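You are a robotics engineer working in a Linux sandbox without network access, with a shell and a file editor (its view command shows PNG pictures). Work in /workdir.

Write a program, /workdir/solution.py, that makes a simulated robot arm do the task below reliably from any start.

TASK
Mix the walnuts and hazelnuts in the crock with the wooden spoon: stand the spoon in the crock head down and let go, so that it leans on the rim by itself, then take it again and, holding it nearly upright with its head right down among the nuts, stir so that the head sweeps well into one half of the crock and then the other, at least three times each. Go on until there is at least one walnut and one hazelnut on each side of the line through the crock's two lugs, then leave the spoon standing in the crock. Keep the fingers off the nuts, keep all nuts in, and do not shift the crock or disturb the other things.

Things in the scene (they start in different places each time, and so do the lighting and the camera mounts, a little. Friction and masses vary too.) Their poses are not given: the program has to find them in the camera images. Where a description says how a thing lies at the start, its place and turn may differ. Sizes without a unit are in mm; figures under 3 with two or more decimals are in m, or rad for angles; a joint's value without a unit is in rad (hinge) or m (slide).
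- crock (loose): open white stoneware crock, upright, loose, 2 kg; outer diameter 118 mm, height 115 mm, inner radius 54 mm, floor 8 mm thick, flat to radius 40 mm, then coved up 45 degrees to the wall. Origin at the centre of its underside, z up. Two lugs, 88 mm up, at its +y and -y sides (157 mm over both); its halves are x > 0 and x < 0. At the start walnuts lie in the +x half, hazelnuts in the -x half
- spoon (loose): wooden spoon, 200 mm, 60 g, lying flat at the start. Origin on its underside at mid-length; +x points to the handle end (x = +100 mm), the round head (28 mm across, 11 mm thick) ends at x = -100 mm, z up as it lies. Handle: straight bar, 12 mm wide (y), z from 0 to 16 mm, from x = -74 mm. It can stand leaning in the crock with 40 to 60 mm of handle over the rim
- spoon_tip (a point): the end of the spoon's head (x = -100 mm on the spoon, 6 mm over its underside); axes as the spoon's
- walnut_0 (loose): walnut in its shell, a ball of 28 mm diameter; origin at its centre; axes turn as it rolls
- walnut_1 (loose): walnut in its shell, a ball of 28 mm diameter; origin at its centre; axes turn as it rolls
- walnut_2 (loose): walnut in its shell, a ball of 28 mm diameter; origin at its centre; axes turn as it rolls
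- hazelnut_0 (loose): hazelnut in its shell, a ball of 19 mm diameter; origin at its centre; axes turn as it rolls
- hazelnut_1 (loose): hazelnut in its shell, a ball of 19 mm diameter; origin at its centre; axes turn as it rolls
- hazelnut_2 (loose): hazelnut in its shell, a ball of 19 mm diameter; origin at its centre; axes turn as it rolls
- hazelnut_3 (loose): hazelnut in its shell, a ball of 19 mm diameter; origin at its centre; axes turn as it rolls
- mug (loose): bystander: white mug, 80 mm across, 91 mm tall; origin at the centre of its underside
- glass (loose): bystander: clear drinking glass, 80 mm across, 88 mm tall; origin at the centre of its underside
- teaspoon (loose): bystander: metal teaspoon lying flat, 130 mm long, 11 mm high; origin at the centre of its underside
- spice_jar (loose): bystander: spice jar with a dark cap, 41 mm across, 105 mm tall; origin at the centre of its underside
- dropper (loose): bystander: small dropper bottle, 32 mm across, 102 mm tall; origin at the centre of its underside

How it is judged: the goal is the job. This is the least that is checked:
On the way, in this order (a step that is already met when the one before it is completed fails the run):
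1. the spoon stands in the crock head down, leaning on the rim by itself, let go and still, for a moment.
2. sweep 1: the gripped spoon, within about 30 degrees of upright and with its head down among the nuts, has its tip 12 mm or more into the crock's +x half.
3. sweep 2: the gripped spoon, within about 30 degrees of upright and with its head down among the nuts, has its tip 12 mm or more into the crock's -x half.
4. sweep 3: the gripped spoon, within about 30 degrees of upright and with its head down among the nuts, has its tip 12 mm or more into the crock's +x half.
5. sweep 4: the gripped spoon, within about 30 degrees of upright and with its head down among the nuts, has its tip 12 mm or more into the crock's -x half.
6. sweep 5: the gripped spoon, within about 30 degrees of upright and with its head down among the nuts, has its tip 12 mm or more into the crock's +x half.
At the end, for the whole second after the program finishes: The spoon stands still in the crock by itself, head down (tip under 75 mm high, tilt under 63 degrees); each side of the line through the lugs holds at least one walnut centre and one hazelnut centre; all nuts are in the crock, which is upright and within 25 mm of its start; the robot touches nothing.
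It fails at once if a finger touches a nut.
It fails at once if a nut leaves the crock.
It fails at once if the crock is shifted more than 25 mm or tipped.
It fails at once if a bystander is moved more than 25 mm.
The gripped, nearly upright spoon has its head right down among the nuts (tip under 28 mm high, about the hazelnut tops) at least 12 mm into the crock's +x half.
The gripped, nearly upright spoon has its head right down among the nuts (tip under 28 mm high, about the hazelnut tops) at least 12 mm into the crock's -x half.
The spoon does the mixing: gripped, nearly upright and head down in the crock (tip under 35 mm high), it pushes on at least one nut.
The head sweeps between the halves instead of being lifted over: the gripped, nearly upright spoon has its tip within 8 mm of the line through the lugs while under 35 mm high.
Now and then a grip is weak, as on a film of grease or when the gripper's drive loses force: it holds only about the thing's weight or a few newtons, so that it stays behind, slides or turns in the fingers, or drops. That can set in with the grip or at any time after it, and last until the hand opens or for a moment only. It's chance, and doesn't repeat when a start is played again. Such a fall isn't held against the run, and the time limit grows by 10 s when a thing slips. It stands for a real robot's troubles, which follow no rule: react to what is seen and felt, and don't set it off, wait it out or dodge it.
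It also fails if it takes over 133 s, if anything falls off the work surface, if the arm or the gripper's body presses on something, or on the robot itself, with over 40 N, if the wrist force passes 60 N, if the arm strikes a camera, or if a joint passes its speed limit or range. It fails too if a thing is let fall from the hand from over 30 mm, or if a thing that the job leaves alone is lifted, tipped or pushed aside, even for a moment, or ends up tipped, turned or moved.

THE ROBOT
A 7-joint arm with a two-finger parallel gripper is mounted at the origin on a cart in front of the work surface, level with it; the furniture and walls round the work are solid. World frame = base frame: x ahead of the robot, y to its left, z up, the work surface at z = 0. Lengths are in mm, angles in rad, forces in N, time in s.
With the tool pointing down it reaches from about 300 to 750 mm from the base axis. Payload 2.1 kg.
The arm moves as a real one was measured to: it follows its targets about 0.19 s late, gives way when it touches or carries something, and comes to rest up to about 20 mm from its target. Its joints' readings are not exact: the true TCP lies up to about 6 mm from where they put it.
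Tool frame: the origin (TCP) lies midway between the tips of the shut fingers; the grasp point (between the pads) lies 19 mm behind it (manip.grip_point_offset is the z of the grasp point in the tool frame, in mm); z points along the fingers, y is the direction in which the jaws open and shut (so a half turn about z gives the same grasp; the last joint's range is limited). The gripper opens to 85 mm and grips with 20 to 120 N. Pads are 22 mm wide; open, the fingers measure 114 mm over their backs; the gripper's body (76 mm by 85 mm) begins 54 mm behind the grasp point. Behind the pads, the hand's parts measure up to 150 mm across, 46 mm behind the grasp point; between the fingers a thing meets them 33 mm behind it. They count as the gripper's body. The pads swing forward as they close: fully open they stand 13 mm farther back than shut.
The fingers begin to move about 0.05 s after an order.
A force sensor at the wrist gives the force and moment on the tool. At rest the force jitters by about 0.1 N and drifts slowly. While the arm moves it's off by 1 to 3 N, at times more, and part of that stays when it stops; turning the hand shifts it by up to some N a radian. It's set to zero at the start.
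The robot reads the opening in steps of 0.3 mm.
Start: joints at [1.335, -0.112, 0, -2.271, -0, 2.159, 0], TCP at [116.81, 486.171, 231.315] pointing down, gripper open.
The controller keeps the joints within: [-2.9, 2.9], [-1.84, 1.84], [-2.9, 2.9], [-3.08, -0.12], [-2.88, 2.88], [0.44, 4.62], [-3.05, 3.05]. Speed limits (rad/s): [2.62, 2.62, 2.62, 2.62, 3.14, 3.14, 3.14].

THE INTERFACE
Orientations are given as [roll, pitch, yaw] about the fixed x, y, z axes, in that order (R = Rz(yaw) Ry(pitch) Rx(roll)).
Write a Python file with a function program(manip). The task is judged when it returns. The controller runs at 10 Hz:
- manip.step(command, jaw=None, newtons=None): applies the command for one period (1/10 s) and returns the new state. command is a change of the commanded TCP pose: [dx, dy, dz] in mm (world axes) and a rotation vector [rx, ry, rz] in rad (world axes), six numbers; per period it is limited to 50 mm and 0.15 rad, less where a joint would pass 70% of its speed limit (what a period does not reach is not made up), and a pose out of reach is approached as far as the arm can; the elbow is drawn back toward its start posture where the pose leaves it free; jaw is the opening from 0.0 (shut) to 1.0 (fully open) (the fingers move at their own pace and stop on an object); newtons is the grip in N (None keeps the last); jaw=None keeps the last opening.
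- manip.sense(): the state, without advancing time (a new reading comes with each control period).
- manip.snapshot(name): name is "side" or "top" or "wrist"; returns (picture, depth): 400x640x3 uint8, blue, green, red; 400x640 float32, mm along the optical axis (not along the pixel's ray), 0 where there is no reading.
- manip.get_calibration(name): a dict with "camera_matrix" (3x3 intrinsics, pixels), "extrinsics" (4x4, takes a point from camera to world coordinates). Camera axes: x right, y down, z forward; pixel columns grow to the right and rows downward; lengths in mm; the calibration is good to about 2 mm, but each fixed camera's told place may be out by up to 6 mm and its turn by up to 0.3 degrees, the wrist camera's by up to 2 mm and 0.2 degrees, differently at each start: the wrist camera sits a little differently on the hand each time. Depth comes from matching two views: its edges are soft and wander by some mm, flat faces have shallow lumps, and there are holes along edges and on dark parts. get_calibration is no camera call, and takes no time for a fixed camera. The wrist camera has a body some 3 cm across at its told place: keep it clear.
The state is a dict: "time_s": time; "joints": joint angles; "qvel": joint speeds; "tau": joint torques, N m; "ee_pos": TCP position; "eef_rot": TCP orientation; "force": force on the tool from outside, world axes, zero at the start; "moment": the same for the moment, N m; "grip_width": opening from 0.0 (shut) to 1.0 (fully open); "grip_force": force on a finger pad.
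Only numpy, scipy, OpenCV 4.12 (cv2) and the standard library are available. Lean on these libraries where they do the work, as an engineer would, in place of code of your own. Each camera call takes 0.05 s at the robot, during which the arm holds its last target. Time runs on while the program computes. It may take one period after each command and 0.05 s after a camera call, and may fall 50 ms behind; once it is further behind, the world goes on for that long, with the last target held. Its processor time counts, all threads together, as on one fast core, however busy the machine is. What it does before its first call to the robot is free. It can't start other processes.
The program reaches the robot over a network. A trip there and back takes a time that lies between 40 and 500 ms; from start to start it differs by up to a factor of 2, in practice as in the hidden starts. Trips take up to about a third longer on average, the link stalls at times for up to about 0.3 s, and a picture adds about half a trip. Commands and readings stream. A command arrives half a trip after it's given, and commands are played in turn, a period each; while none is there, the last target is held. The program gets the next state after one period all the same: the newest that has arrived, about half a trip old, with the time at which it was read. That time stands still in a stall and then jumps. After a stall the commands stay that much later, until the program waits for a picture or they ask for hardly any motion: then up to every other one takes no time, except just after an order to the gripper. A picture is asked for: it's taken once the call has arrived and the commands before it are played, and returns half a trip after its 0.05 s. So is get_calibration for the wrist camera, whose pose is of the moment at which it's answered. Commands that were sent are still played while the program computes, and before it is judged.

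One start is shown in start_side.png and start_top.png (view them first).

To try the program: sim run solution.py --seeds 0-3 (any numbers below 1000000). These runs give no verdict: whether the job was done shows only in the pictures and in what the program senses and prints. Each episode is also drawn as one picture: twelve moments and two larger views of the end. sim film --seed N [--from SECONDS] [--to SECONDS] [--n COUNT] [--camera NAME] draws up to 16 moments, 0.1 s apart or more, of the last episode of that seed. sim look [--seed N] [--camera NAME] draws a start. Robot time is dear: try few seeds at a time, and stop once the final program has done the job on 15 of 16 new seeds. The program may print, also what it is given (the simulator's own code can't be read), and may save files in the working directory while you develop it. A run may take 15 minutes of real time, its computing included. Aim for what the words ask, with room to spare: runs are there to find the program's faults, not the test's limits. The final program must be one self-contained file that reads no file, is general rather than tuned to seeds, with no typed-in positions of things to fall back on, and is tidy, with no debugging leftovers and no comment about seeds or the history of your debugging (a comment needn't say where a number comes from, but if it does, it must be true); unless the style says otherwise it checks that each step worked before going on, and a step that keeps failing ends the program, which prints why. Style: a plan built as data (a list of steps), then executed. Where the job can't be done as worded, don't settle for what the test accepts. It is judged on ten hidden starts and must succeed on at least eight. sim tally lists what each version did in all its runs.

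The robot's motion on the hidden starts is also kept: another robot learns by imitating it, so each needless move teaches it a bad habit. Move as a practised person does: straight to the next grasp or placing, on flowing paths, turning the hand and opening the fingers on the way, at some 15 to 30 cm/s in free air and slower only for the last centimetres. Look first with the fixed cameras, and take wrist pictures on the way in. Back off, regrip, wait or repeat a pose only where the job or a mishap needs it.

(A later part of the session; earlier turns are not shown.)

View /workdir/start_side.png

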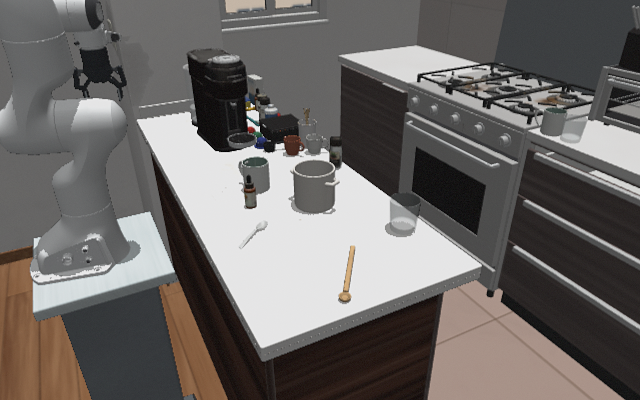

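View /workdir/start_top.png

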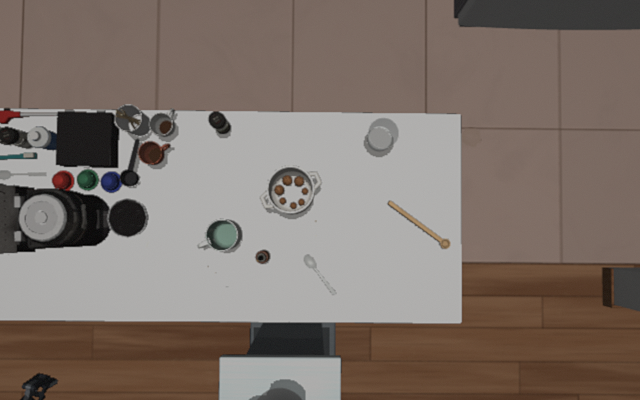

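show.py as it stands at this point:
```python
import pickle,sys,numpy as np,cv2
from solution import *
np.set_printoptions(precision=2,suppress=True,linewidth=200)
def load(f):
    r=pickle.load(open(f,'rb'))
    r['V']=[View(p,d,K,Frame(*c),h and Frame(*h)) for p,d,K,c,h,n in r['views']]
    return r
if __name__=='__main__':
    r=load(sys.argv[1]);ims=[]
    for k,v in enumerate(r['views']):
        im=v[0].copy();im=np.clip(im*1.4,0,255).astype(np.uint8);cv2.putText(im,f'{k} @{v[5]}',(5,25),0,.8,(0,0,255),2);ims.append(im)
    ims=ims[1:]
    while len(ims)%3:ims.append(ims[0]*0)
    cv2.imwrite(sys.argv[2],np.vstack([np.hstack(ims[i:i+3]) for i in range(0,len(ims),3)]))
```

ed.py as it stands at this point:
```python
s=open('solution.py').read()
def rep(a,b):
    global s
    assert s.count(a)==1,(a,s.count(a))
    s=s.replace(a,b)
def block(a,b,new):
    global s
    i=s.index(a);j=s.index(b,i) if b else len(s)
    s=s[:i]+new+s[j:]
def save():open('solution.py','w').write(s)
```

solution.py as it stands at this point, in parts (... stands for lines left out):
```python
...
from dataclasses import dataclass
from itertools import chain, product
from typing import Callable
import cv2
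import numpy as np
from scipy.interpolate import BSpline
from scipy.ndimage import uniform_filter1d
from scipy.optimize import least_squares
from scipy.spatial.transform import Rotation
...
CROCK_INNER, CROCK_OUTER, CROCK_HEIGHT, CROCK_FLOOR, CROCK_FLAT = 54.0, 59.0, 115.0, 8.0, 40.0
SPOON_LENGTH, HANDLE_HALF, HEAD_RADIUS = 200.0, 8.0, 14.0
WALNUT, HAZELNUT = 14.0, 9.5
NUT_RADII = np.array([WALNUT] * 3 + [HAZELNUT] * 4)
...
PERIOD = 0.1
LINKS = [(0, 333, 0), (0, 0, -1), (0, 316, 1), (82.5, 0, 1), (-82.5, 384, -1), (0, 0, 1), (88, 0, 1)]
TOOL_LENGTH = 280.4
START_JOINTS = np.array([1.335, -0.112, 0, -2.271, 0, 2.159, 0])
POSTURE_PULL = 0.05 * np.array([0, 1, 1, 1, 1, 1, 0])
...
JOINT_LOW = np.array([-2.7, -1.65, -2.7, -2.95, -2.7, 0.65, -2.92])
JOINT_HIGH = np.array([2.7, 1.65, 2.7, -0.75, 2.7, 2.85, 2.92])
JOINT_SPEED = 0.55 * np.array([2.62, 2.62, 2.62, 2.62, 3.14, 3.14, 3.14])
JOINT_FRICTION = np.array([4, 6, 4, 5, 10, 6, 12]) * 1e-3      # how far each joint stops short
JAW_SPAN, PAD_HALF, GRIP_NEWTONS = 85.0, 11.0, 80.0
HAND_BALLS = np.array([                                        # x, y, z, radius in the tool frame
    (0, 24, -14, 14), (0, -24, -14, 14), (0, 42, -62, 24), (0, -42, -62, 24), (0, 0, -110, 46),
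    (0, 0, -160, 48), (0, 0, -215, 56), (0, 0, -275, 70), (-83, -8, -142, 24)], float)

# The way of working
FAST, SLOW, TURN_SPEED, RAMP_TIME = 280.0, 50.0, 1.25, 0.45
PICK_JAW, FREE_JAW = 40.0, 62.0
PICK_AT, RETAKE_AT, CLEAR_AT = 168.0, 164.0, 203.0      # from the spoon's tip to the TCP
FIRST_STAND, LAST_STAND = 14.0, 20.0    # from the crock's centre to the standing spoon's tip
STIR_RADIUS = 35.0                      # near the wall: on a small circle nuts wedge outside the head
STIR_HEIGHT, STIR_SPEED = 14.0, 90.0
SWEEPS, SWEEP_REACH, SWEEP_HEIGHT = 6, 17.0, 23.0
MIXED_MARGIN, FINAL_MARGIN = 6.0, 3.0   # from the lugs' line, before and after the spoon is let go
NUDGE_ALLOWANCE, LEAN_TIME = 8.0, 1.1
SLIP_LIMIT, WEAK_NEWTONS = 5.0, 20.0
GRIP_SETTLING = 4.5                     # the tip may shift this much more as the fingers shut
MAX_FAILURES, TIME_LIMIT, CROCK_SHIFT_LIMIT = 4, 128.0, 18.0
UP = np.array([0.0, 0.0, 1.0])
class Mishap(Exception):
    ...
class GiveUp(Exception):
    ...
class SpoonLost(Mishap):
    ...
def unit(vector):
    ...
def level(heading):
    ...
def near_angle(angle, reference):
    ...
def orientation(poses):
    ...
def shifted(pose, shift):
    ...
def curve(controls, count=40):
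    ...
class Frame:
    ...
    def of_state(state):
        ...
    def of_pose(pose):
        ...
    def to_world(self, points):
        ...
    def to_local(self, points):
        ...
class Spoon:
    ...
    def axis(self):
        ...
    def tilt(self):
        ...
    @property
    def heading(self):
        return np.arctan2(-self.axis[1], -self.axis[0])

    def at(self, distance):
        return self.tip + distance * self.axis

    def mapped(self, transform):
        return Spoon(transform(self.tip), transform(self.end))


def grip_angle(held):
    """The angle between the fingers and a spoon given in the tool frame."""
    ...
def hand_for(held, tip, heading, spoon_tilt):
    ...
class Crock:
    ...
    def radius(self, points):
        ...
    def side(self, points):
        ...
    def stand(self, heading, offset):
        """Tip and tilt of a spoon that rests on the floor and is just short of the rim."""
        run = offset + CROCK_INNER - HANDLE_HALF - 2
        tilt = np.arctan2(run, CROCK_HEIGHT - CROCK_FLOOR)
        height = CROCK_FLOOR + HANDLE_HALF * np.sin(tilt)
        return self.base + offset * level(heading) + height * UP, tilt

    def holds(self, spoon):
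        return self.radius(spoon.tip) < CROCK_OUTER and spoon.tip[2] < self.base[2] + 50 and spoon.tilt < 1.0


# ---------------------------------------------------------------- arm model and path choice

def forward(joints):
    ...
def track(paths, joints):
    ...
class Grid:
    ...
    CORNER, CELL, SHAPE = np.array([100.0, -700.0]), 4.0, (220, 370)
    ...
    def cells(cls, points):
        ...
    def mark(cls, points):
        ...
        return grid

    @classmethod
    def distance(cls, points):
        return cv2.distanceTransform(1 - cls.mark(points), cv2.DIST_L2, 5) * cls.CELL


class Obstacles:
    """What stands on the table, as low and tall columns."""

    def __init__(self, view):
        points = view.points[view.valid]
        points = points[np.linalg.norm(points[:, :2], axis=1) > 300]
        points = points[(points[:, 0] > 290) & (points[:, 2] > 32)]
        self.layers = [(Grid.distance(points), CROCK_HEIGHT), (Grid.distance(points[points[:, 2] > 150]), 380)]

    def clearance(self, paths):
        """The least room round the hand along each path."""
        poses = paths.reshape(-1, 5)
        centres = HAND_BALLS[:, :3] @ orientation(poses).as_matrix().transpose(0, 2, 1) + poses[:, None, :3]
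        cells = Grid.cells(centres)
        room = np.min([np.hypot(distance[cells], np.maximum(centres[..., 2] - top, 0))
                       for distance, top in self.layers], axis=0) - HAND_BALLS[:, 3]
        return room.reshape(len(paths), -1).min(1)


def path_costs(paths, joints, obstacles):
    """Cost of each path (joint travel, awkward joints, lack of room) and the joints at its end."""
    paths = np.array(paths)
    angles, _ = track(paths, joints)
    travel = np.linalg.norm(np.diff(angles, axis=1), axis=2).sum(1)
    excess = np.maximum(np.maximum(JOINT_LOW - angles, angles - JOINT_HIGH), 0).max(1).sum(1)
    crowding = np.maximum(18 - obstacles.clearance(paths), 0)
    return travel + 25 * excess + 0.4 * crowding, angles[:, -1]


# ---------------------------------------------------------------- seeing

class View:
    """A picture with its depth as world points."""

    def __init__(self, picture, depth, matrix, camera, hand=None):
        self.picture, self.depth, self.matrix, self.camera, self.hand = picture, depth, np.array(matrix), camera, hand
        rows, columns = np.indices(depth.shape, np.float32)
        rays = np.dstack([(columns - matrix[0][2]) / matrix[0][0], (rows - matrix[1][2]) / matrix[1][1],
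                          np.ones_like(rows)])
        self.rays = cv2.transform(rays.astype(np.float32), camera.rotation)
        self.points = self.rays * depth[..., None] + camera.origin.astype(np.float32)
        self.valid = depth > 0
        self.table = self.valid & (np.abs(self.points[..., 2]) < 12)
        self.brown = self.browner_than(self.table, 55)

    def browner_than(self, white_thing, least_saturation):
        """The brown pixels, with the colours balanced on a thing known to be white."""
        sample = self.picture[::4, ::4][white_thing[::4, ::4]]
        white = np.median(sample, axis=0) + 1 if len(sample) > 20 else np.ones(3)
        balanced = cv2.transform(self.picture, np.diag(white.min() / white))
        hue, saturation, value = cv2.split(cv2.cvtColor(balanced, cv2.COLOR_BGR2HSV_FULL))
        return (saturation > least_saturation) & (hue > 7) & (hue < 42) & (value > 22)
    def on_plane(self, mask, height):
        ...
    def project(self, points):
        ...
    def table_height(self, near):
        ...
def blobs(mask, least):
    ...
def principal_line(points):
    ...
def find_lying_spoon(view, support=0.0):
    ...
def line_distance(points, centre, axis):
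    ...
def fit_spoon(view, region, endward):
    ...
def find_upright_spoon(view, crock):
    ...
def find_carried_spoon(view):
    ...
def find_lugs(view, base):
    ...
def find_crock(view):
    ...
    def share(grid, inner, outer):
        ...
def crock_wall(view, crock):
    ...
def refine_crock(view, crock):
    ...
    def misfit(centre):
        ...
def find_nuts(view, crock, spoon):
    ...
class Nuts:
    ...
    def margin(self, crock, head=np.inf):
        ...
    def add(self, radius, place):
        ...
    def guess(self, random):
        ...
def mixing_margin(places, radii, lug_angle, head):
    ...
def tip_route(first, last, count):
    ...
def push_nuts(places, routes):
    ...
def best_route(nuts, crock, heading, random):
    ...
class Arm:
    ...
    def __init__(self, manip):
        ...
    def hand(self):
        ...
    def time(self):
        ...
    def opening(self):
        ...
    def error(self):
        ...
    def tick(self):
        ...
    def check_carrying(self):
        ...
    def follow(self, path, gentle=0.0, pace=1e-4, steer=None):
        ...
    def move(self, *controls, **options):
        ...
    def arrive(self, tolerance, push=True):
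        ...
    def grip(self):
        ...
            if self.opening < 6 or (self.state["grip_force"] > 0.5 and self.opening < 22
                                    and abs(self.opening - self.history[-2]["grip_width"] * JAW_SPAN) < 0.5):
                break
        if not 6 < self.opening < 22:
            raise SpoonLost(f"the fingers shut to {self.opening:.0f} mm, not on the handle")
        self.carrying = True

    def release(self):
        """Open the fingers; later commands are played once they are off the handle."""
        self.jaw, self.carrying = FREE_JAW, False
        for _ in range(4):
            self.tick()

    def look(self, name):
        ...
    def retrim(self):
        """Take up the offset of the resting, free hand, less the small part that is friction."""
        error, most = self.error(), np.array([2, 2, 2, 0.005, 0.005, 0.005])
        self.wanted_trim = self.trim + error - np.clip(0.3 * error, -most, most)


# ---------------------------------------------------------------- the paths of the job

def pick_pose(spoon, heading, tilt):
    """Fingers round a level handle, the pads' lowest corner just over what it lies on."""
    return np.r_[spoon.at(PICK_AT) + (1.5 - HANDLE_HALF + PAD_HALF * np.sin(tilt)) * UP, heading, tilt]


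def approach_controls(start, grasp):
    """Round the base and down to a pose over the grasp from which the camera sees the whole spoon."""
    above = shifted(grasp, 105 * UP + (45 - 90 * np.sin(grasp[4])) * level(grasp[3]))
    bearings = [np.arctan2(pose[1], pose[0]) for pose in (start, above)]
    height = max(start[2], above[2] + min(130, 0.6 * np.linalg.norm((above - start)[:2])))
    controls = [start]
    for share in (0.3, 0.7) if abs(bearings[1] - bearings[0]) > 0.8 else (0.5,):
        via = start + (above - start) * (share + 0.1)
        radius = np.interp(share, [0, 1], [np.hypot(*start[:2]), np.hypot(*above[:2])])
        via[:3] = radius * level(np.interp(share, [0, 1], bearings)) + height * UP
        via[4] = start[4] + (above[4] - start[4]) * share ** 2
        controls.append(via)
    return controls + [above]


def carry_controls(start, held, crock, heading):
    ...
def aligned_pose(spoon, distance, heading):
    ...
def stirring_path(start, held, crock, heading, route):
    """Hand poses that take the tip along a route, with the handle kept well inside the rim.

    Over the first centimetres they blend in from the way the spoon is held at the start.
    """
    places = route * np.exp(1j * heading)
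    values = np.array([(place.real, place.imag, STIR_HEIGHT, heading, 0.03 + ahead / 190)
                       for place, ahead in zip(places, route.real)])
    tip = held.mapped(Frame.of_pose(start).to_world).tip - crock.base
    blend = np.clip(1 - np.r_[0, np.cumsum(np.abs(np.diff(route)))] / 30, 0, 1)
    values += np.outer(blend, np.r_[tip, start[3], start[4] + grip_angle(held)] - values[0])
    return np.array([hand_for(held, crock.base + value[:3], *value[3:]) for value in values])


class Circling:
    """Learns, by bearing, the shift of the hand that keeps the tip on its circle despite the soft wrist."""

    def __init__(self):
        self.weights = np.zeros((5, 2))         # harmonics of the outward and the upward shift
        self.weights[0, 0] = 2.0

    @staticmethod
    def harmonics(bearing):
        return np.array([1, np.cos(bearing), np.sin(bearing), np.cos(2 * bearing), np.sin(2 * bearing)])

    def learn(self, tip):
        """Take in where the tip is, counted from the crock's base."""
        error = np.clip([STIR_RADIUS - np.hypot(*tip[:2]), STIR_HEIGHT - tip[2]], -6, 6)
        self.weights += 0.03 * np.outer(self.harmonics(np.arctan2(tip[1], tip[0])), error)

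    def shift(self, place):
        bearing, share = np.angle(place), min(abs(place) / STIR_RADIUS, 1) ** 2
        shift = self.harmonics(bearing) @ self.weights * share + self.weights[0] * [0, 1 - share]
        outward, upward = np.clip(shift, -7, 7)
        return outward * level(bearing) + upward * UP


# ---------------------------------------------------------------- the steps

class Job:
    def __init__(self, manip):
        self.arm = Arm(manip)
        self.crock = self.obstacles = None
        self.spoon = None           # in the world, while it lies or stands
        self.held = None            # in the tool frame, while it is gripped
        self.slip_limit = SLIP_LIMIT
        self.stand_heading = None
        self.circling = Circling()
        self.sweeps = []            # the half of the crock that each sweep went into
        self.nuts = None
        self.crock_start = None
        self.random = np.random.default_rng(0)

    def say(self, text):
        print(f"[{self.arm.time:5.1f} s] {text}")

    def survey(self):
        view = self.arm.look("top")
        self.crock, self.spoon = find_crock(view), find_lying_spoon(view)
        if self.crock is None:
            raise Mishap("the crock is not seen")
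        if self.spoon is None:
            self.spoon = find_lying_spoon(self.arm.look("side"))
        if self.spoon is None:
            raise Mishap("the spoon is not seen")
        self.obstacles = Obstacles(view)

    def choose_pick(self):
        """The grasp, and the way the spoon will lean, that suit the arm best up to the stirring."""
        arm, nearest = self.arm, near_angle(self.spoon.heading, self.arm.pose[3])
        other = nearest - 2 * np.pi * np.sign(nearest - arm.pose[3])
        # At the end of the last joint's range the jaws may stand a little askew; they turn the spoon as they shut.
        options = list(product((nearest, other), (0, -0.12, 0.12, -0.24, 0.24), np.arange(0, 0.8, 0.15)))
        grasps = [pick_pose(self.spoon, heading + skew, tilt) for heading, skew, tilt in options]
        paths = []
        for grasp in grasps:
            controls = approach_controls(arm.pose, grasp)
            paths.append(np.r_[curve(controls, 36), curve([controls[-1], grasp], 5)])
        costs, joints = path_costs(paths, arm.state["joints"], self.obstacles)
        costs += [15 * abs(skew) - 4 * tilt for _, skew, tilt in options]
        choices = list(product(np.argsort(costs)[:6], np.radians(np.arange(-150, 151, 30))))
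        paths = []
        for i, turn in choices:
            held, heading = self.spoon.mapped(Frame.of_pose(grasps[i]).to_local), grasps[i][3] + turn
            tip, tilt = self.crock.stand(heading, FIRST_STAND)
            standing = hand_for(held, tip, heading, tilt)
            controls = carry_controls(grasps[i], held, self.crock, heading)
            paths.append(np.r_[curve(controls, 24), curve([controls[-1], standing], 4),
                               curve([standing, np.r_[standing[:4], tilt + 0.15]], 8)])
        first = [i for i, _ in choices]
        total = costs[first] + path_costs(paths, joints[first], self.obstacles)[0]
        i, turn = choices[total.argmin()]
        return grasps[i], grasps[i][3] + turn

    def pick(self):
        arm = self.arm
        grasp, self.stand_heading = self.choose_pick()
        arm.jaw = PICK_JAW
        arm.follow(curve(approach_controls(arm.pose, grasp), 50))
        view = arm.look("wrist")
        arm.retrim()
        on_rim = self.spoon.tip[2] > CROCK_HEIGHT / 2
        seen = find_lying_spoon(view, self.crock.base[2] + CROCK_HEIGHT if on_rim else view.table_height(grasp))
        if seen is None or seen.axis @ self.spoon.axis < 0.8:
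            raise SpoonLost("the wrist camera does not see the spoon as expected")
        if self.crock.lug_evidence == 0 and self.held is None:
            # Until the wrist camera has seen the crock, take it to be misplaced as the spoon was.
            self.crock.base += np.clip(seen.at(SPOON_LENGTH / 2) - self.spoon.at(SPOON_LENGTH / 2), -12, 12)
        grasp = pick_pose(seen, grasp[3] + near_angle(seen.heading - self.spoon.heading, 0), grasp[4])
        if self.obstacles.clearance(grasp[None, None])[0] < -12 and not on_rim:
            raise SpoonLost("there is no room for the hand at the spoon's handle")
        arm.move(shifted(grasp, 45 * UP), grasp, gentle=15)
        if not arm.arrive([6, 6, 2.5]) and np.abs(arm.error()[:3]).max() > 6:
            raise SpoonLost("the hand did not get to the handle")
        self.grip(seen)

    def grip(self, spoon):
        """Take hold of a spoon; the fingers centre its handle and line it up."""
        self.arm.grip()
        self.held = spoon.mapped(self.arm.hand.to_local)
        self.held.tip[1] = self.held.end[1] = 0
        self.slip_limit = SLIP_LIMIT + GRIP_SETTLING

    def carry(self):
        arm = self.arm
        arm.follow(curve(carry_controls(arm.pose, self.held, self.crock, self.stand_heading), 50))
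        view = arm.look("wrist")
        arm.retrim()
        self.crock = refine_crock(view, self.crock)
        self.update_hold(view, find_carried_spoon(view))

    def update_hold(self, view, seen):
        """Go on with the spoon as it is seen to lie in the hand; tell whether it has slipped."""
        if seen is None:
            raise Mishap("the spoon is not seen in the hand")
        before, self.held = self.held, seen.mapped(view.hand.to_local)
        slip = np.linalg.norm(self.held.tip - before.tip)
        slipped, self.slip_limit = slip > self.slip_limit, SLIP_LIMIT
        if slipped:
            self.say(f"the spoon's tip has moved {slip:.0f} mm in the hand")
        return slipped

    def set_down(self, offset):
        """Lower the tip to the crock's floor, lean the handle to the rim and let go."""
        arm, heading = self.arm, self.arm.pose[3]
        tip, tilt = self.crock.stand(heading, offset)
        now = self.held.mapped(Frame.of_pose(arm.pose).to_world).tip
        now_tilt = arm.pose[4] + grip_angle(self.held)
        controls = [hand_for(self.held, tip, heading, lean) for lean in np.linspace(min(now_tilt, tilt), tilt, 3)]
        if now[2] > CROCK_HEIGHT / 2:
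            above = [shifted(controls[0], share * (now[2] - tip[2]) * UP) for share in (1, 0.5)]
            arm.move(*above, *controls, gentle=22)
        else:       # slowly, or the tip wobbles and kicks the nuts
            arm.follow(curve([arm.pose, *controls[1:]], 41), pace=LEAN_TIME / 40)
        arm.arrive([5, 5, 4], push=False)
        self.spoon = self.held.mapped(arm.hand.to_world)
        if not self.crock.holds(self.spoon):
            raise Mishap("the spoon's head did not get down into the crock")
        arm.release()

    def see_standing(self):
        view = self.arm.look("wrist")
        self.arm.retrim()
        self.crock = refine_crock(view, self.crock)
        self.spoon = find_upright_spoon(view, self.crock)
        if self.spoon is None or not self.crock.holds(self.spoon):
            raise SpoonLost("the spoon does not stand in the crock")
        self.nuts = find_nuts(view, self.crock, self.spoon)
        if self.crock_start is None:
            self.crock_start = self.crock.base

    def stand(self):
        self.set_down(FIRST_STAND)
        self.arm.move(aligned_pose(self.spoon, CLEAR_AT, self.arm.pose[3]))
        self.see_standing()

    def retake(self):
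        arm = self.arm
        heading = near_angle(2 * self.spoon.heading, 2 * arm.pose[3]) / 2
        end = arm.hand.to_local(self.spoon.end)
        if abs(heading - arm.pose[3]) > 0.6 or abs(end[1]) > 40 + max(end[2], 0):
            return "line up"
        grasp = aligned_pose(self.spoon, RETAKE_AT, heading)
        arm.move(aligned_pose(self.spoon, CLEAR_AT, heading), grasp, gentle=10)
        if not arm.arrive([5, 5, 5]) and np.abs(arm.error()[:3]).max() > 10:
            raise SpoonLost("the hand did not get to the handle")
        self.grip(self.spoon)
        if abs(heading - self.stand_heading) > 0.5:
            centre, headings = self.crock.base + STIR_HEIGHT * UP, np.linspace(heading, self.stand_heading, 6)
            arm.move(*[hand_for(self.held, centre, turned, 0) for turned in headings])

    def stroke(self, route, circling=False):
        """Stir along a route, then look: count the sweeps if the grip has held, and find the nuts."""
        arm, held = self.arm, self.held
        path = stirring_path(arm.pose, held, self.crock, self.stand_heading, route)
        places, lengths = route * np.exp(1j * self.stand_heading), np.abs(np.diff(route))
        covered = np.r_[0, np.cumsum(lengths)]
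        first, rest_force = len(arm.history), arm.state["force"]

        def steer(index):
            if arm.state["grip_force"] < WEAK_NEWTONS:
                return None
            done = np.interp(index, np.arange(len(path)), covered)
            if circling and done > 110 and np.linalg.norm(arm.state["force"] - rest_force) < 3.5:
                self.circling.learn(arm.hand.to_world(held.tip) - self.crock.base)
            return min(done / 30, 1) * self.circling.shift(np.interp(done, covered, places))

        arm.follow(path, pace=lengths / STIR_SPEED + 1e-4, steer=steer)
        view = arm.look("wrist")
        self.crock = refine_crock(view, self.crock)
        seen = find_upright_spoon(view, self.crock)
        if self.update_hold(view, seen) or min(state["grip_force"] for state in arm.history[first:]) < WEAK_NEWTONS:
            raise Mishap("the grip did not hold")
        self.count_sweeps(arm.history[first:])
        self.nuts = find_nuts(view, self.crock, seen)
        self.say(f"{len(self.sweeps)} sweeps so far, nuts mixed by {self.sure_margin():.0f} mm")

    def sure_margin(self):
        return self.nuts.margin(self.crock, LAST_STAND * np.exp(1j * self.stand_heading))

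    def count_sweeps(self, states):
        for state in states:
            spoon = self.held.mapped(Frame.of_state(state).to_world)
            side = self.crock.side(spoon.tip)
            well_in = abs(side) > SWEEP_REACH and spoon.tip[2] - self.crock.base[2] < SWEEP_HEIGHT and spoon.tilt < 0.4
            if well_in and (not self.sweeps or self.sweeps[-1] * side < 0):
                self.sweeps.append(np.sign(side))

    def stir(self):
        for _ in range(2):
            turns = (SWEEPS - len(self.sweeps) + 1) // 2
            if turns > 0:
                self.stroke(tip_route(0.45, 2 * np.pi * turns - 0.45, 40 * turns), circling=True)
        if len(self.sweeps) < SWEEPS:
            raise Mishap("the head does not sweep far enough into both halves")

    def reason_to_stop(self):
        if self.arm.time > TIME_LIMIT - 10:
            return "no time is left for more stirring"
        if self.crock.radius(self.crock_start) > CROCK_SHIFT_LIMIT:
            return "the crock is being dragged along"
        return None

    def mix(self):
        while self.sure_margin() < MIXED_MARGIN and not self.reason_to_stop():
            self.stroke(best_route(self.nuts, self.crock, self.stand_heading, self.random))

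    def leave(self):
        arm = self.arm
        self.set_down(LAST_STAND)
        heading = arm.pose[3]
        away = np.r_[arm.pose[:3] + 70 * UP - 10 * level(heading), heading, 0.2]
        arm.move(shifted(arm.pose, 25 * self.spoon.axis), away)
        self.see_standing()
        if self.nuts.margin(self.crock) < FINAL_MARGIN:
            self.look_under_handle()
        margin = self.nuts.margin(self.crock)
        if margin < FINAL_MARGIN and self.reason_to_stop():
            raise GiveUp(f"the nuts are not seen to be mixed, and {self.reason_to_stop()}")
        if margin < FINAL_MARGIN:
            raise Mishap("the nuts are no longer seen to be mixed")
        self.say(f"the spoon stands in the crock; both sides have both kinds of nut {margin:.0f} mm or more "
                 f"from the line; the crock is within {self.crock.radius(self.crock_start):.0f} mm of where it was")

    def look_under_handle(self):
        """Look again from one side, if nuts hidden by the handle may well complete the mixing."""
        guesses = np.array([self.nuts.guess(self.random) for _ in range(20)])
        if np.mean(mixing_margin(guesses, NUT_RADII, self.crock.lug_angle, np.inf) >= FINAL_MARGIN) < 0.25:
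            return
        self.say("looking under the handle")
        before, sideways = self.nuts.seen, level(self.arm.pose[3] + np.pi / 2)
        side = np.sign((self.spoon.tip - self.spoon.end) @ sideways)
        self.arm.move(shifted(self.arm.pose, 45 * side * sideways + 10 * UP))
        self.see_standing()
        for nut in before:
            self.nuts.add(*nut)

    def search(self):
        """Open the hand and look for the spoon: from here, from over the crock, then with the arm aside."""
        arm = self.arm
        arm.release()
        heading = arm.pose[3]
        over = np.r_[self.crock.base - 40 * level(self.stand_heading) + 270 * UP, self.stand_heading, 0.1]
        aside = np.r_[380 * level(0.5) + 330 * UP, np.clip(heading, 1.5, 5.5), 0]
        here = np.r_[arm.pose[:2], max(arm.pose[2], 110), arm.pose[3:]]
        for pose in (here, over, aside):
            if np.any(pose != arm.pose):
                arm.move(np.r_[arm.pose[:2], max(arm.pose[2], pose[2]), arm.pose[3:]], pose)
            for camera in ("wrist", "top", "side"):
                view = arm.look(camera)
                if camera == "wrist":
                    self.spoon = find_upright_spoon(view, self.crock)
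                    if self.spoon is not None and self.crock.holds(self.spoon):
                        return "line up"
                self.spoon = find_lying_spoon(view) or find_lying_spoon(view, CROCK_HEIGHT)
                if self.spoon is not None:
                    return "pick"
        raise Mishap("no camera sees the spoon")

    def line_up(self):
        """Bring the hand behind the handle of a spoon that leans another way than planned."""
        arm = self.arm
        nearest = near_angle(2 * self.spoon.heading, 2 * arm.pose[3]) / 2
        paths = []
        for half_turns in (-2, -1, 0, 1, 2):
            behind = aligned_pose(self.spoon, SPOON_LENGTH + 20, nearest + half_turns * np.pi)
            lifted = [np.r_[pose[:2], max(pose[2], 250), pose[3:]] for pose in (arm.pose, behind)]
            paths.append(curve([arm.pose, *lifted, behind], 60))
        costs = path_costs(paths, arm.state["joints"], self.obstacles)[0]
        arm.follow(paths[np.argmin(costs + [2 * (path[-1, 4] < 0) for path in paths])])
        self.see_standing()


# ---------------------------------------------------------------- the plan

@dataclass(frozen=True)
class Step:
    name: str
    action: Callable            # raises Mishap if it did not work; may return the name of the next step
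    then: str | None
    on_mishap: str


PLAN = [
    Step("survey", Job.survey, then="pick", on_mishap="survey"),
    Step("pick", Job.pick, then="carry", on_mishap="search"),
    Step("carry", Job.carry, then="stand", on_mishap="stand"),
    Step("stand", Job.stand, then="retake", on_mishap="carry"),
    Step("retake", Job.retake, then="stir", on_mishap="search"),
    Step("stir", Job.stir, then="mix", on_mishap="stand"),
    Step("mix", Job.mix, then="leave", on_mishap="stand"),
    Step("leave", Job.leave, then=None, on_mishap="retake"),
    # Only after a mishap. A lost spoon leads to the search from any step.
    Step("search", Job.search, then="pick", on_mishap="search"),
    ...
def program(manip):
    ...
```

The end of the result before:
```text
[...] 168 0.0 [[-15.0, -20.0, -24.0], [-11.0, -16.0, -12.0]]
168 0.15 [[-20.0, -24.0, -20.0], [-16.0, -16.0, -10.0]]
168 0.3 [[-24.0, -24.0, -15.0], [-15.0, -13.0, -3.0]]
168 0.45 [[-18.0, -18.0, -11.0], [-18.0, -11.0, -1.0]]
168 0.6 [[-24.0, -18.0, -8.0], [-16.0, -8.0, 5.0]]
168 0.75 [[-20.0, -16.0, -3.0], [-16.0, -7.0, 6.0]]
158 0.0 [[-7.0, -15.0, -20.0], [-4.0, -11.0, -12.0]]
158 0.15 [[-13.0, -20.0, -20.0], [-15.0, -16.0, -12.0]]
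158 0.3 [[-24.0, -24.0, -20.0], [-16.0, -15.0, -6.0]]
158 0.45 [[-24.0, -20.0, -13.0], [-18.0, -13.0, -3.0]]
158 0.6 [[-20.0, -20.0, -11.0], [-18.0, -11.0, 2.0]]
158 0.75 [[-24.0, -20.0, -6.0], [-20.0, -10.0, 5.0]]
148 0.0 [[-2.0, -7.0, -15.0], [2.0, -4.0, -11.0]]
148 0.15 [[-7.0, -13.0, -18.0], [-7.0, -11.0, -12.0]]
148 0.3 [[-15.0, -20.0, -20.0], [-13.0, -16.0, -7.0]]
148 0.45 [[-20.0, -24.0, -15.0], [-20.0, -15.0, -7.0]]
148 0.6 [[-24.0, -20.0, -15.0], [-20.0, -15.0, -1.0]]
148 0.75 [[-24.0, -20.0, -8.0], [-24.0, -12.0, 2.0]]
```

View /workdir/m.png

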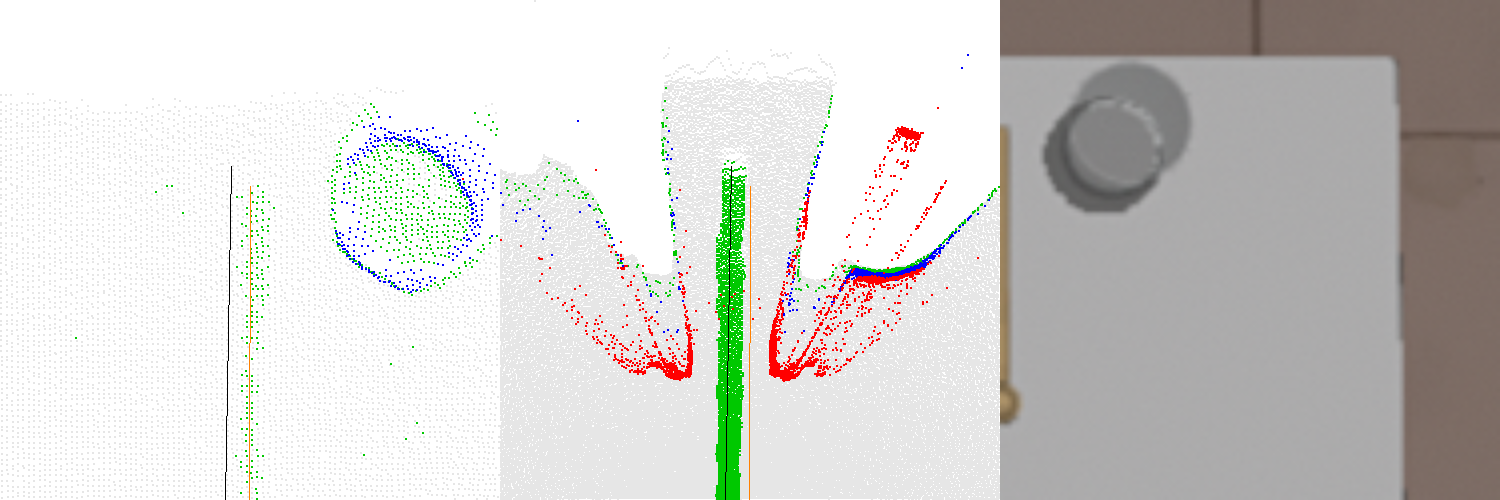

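```bash
cd /workdir && cat > t22.py <<'E'
from show import *
import glob
ims=[];done=set()
for f in sorted(glob.glob('d/r_*.pkl')):
    r=load(f);V=r['V'];v=V[0];s=find_lying_spoon(v);o=Obstacles(v)
    key=tuple((s.tip[:2]/15).round())
    if key in done:continue
    done.add(key)
    print(f,[o.clearance(pick_pose(s,s.heading,t)[None,None])[0].round().item() for t in(0,.3,.75)])
    P=v.points[v.valid];im=np.full((250,400,3),255,np.uint8)
    for lo,hi,col in((-15,12,(230,230,230)),(20,32,(0,200,0)),(32,70,(255,0,0)),(70,150,(0,0,255))):
        q=P[(P[:,2]>lo)&(P[:,2]<hi)];u=(([820,300]-q[:,:2])/2).astype(int);u=u[(u>=0).all(1)&(u<[249,399]).all(1)]
        for a in(0,1):
            for b in(0,1):im[u[:,0]+a,u[:,1]+b]=col
    g=cv2.cvtColor(v.picture,cv2.COLOR_BGR2GRAY);e=cv2.Canny(cv2.GaussianBlur(g,(3,3),0),12,30)>0
    q=v.on_plane(e,0);u=(([820,300]-q[:,:2])/2).astype(int);u=u[(u>=0).all(1)&(u<[249,399]).all(1)];im[u[:,0],u[:,1]]=0
    ims.append(im)
while len(ims)%4:ims.append(ims[0]*0)
cv2.imwrite('m.png',np.vstack([np.hstack(ims[i:i+4]) for i in range(0,len(ims),4)]))
E
python t22.py
```

View /workdir/m.png

```text
d/r_220597286.pkl [205.0, 251.0, 302.0]
d/r_220602379.pkl [49.0, 30.0, -5.0]
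d/r_220925879.pkl [76.0, 58.0, 34.0]
d/r_221075989.pkl [108.0, 138.0, 152.0]
d/r_221109835.pkl [262.0, 305.0, 318.0]
d/r_221111033.pkl [81.0, 78.0, 81.0]
d/r_221918945.pkl [58.0, 64.0, 78.0]
d/r_221919409.pkl [264.0, 273.0, 189.0]
d/r_221922181.pkl [270.0, 261.0, 252.0]
d/r_221945859.pkl [40.0, 51.0, 64.0]
d/r_222200325.pkl [46.0, 16.0, -37.0]
d/r_222223770.pkl [188.0, 204.0, 220.0]
d/r_223213918.pkl [68.0, 77.0, 88.0]
d/r_223216925.pkl [137.0, 136.0, 73.0]
d/r_223219175.pkl [34.0, 36.0, 39.0]
d/r_223825446.pkl [-20.0, -24.0, -16.0]
```

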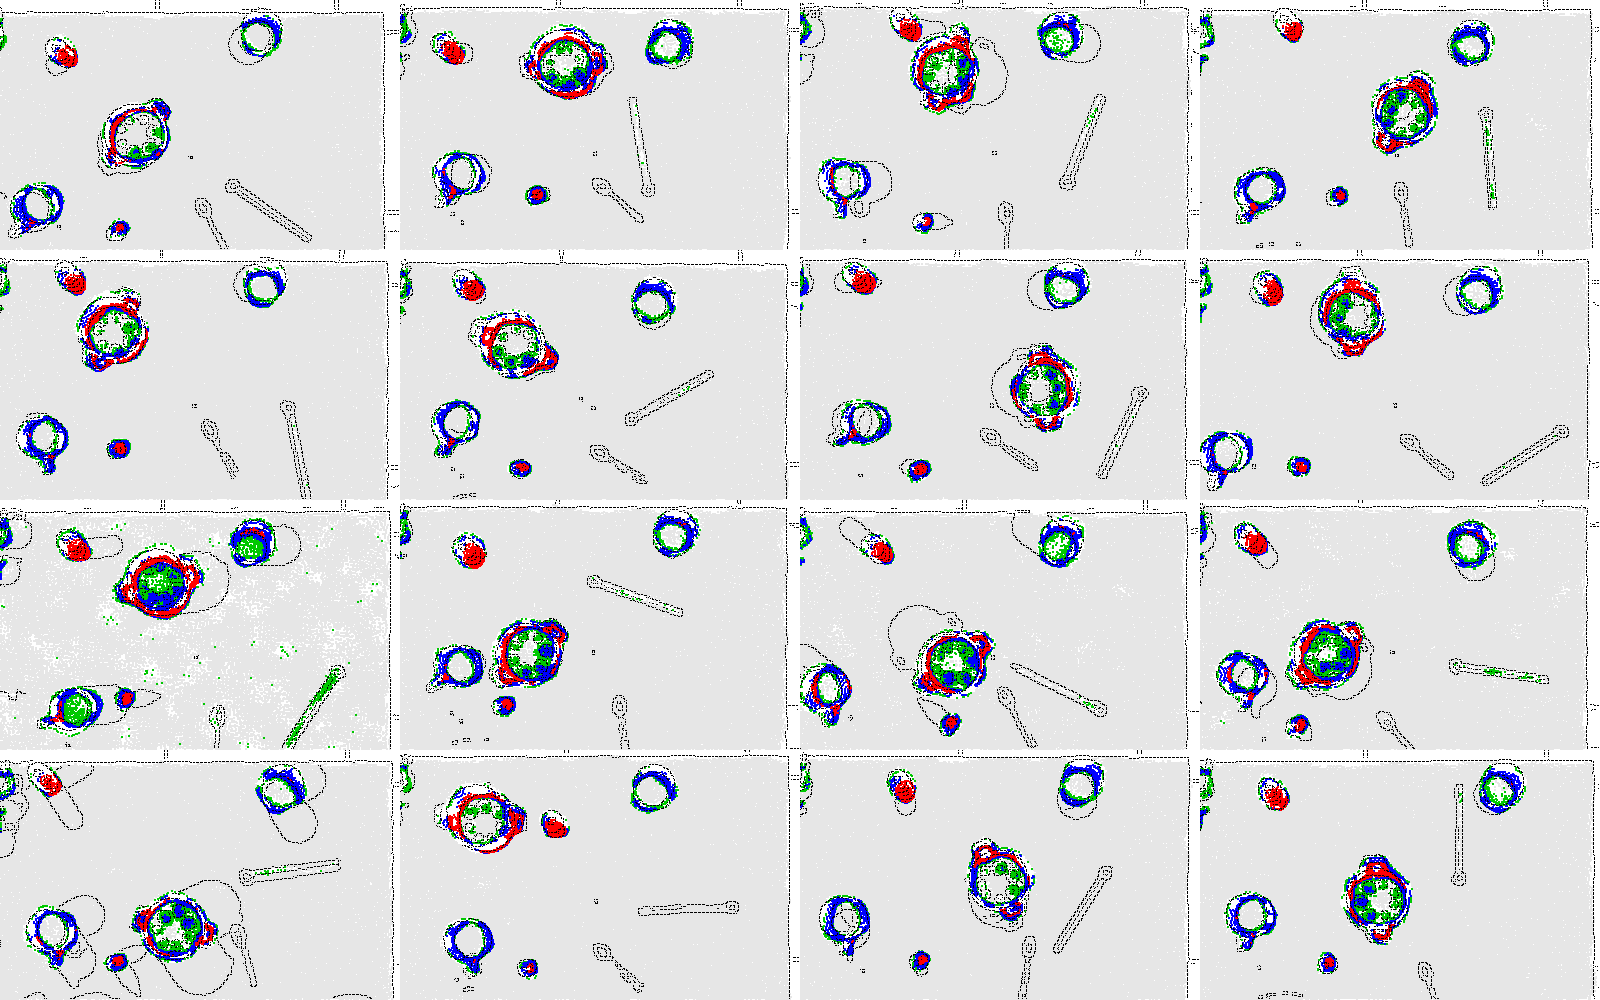

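```bash
cd /workdir && cp solution.py v3.py && cat > edit14.py <<'E'
from ed import *
rep('''PICK_JAW, FREE_JAW = 40.0, 62.0
''','''PICK_JAW, FREE_JAW = 40.0, 62.0
HAND_ROOM, SHIFT_LIFT = 12.0, 15.0
''')
block('class Obstacles:','def path_costs','''class Obstacles:
    """What stands on the table besides the spoon, as low and tall columns, and where the table is bare."""

    def __init__(self, view, spoon):
        self.offset = np.zeros(3)       # from where this camera puts things to where the hand finds them
        height = view.points[..., 2] - np.median(view.points[view.table][:, 2])
        others = spoon.distance(view.points) > HEAD_RADIUS + 8
        raised = view.valid & others & (height > 30) & (view.points[..., 0] > 290)
        raised = cv2.morphologyEx(raised.astype(np.uint8), cv2.MORPH_OPEN, np.ones((2, 2), np.uint8)) > 0
        self.layers = [(Grid.distance(view.points[raised]), CROCK_HEIGHT),
                       (Grid.distance(view.points[raised & (height > 150)]), 380)]
        edges = cv2.Canny(cv2.GaussianBlur(view.picture, (3, 3), 0), 16, 40) > 0
        marks = view.on_plane(edges | (view.valid & (np.abs(height) > 30)), 0)
        self.bare = Grid.distance(marks[spoon.distance(marks) > HEAD_RADIUS + 12])

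    def cells(self, points):
        return Grid.cells(points - self.offset)

    def clearance(self, paths):
        """The least room round the hand along each path."""
        poses = paths.reshape(-1, 5)
        centres = HAND_BALLS[:, :3] @ orientation(poses).as_matrix().transpose(0, 2, 1) + poses[:, None, :3]
        cells = self.cells(centres)
        room = np.min([np.hypot(distance[cells], np.maximum(centres[..., 2] - top, 0))
                       for distance, top in self.layers], axis=0) - HAND_BALLS[:, 3]
        return room.reshape(len(paths), -1).min(1)

    def way_out(self, spoon):
        """Where to hold a hemmed-in spoon, and the least shift to bare table that frees its handle's end."""
        shifts = np.mgrid[-100:101:10, -100:101:10, :1].reshape(3, -1).T
        moves = np.pad(shifts, ((0, 0), (0, 2)))[:, None] * np.linspace(0, 1, 4)[:, None]
        swept = self.cells(np.linspace(spoon.tip, spoon.end, 14) + moves[:, :, None, :3])
        end_room = self.clearance(pick_pose(spoon, spoon.heading, 0) + moves[:, -1:])
        costs = (np.linalg.norm(shifts, axis=1) + 20 * np.maximum(2 * HAND_ROOM - end_room, 0)
                 + 20 * np.maximum(2 * HEAD_RADIUS - self.layers[0][0][swept][:, 1:].min((1, 2)), 0)
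                 + 6 * np.maximum(2 * HEAD_RADIUS - self.bare[swept][:, -1].min(1), 0))
        holds = np.arange(50, 151, 10)
        rooms = np.array([self.clearance(pick_pose(spoon, spoon.heading, 0, hold) + moves) for hold in holds])
        costs = costs + 20 * np.maximum(2 * HAND_ROOM - rooms, 0) - 0.3 * holds[:, None]
        i, j = np.unravel_index(costs.argmin(), costs.shape)
        if min(rooms[i, j], end_room[j]) < HAND_ROOM / 2:
            raise GiveUp("there is no room for the hand anywhere along the spoon")
        return holds[i], shifts[j]


''')
rep('''    def mapped(self, transform):''','''    def distance(self, points):
        along = np.clip((points - self.tip) @ self.axis, 0, SPOON_LENGTH)
        return np.linalg.norm(points - self.at(along[..., None]), axis=-1)

    def mapped(self, transform):''')
rep('''def pick_pose(spoon, heading, tilt):''','''def pick_pose(spoon, heading, tilt, hold=PICK_AT):''')
rep("np.r_[spoon.at(PICK_AT) + (1.5","np.r_[spoon.at(hold) + (1.5")
rep("Obstacles(view)\n","Obstacles(view, self.spoon)\n")
block("    def choose_pick(self):","    def grip(self, spoon):",'''    def choose_pick(self, spoon):
        """The grasp, and the way the spoon will lean, that suit the arm best up to the stirring."""
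        arm, nearest = self.arm, near_angle(spoon.heading, self.arm.pose[3])
        other = nearest - 2 * np.pi * np.sign(nearest - arm.pose[3])
        # At the end of the last joint's range the jaws may stand a little askew; they turn the spoon as they shut.
        options = list(product((nearest, other), (0, -0.12, 0.12, -0.24, 0.24), np.arange(0, 0.8, 0.15)))
        grasps = np.array([pick_pose(spoon, heading + skew, tilt) for heading, skew, tilt in options])
        paths = []
        for grasp in grasps:
            controls = approach_controls(arm.pose, grasp)
            paths.append(np.r_[curve(controls, 36), curve([controls[-1], grasp], 5)])
        costs, joints = path_costs(paths, arm.state["joints"], self.obstacles)
        costs += [15 * abs(skew) - 4 * tilt for _, skew, tilt in options]
        costs += 6 * (self.obstacles.clearance(grasps[:, None]) < HAND_ROOM)
        choices = list(product(np.argsort(costs)[:6], np.radians(np.arange(-150, 151, 30))))
        paths = []
        for i, turn in choices:
            held, heading = spoon.mapped(Frame.of_pose(grasps[i]).to_local), grasps[i][3] + turn
            tip, tilt = self.crock.stand(heading, FIRST_STAND)
            standing = hand_for(held, tip, heading, tilt)
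            controls = carry_controls(grasps[i], held, self.crock, heading)
            paths.append(np.r_[curve(controls, 24), curve([controls[-1], standing], 4),
                               curve([standing, np.r_[standing[:4], tilt + 0.15]], 8)])
        first = [i for i, _ in choices]
        total = costs[first] + path_costs(paths, joints[first], self.obstacles)[0]
        i, turn = choices[total.argmin()]
        return grasps[i], grasps[i][3] + turn

    def pick(self):
        grasp, self.stand_heading = self.choose_pick(self.spoon)
        if self.obstacles.clearance(grasp[None, None])[0] < HAND_ROOM and not self.crock.bears(self.spoon):
            return "make room"
        self.take(grasp[3], grasp[4], PICK_AT)

    def take(self, heading, tilt, hold):
        """Go to the lying spoon, see it from close by, and grip it so far from its tip."""
        arm = self.arm
        arm.jaw = PICK_JAW
        arm.follow(curve(approach_controls(arm.pose, pick_pose(self.spoon, heading, tilt)), 50))
        view = arm.look("wrist")
        arm.retrim()
        on_rim = self.crock.bears(self.spoon)
        support = self.crock.base[2] + CROCK_HEIGHT if on_rim else view.table_height(self.spoon.at(hold))
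        seen = find_lying_spoon(view, support)
        if seen is None or seen.axis @ self.spoon.axis < 0.8:
            raise SpoonLost("the wrist camera does not see the spoon as expected")
        if self.crock.lug_evidence == 0 and self.held is None:
            # Take the other things to be misplaced by the fixed camera as the spoon was.
            error = np.clip(seen.at(SPOON_LENGTH / 2) - self.spoon.at(SPOON_LENGTH / 2), -12, 12)
            self.crock.base += error
            self.obstacles.offset += error
        grasp = pick_pose(seen, heading + near_angle(seen.heading - self.spoon.heading, 0), tilt, hold)
        if self.obstacles.clearance(grasp[None, None])[0] < 0 and not on_rim:
            raise SpoonLost("there is no room for the hand at the spoon's handle")
        arm.move(shifted(grasp, 45 * UP), grasp, gentle=15)
        if not arm.arrive([6, 6, 2.5]) and np.abs(arm.error()[:3]).max() > 6:
            raise SpoonLost("the hand did not get to the handle")
        self.grip(seen)

    def make_room(self):
        """Hold the spoon where the hand fits and lay it a little aside, clear of what hems its handle in."""
        arm = self.arm
        hold, shift = self.obstacles.way_out(self.spoon)
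        grasp, _ = self.choose_pick(self.spoon.mapped(lambda point: point + shift))
        self.take(grasp[3], 0, hold)
        lift = SHIFT_LIFT * UP
        arm.move(*[shifted(arm.pose, move) for move in (lift, lift + shift, shift)], gentle=10)
        arm.arrive([6, 6, 3], push=False)
        self.spoon = self.held.mapped(arm.hand.to_world)
        arm.release(PICK_JAW)

''')
rep('''    def holds(self, spoon):''','''    def bears(self, spoon):
        """Whether a level spoon lies across the rim."""
        return spoon.tip[2] > self.base[2] + CROCK_HEIGHT / 2

    def holds(self, spoon):''')
rep("def release(self):","def release(self, opening=FREE_JAW):")
rep("self.jaw, self.carrying = FREE_JAW, False","self.jaw, self.carrying = opening, False")
rep('''    # Only after a mishap. A lost spoon leads to the search from any step.
''','''    # Only where the hand does not fit at the end of the lying spoon's handle.
    Step("make room", Job.make_room, then="pick", on_mishap="search"),
    # Only after a mishap. A lost spoon leads to the search from any step.
''')
rep('''    above = shifted(grasp, 105 * UP + (45 - 90 * np.sin(grasp[4])) * level(grasp[3]))
''','''    above = shifted(grasp, 105 * UP + (45 - 90 * np.sin(grasp[4])) * level(grasp[3]))
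    if start[2] < above[2] - 50:
        return [start, np.r_[start[:2], above[2], start[3:]], above]
''')
save()
E
python edit14.py; awk 'length>120' solution.py; cat > t23.py <<'E'
from show import *
import glob,time
done=set()
for f in sorted(glob.glob('d/r_*.pkl')):
    r=load(f);V=r['V'];v=V[0];s=find_lying_spoon(v);t=time.process_time();o=Obstacles(v,s);t=time.process_time()-t
    key=tuple((s.tip[:2]/15).round())
    if key in done:continue
    done.add(key);t2=time.process_time();w=o.way_out(s)
    print(f,[o.clearance(pick_pose(s,s.heading,t)[None,None])[0].round().item() for t in(0,.3,.75)],w,round(t,2),round(time.process_time()-t2,2))
im=np.hstack([np.clip(o.bare*4,0,255),np.clip(o.layers[0][0]*4,0,255)]).astype(np.uint8);cv2.imwrite('m.png',cv2.resize(im,None,fx=2.5,fy=2.5))
E
python t23.py
```

View /workdir/m.png

```text
d/r_220597286.pkl [140.0, 183.0, 240.0] (np.int64(150), array([0, 0, 0])) 0.2 0.21
d/r_220602379.pkl [50.0, 30.0, -6.0] (np.int64(150), array([0, 0, 0])) 0.1 0.2
d/r_220925879.pkl [77.0, 60.0, 30.0] (np.int64(150), array([0, 0, 0])) 0.1 0.17
d/r_221075989.pkl [111.0, 136.0, 152.0] (np.int64(150), array([0, 0, 0])) 0.09 0.21
d/r_221109835.pkl [176.0, 205.0, 220.0] (np.int64(150), array([0, 0, 0])) 0.1 0.21
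d/r_221111033.pkl [83.0, 80.0, 79.0] (np.int64(150), array([0, 0, 0])) 0.1 0.21
d/r_221918945.pkl [52.0, 58.0, 73.0] (np.int64(150), array([0, 0, 0])) 0.1 0.21
d/r_221919409.pkl [169.0, 136.0, 142.0] (np.int64(150), array([0, 0, 0])) 0.1 0.21
d/r_221922181.pkl [156.0, 162.0, 165.0] (np.int64(150), array([0, 0, 0])) 0.11 0.21
d/r_221945859.pkl [42.0, 54.0, 71.0] (np.int64(150), array([0, 0, 0])) 0.1 0.21
d/r_222200325.pkl [-8.0, -52.0, -36.0] (np.int64(130), array([-10, -30,   0])) 0.1 0.21
d/r_222223770.pkl [170.0, 207.0, 222.0] (np.int64(150), array([0, 0, 0])) 0.1 0.19
d/r_223213918.pkl [67.0, 74.0, 86.0] (np.int64(150), array([  0, -10,   0])) 0.1 0.21
d/r_223216925.pkl [38.0, -41.0, -31.0] (np.int64(150), array([0, 0, 0])) 0.09 0.21
d/r_223219175.pkl [32.0, 31.0, 34.0] (np.int64(150), array([0, 0, 0])) 0.1 0.21
d/r_223825446.pkl [-20.0, -11.0, -16.0] (np.int64(100), array([-20,  40,   0])) 0.11 0.21
```

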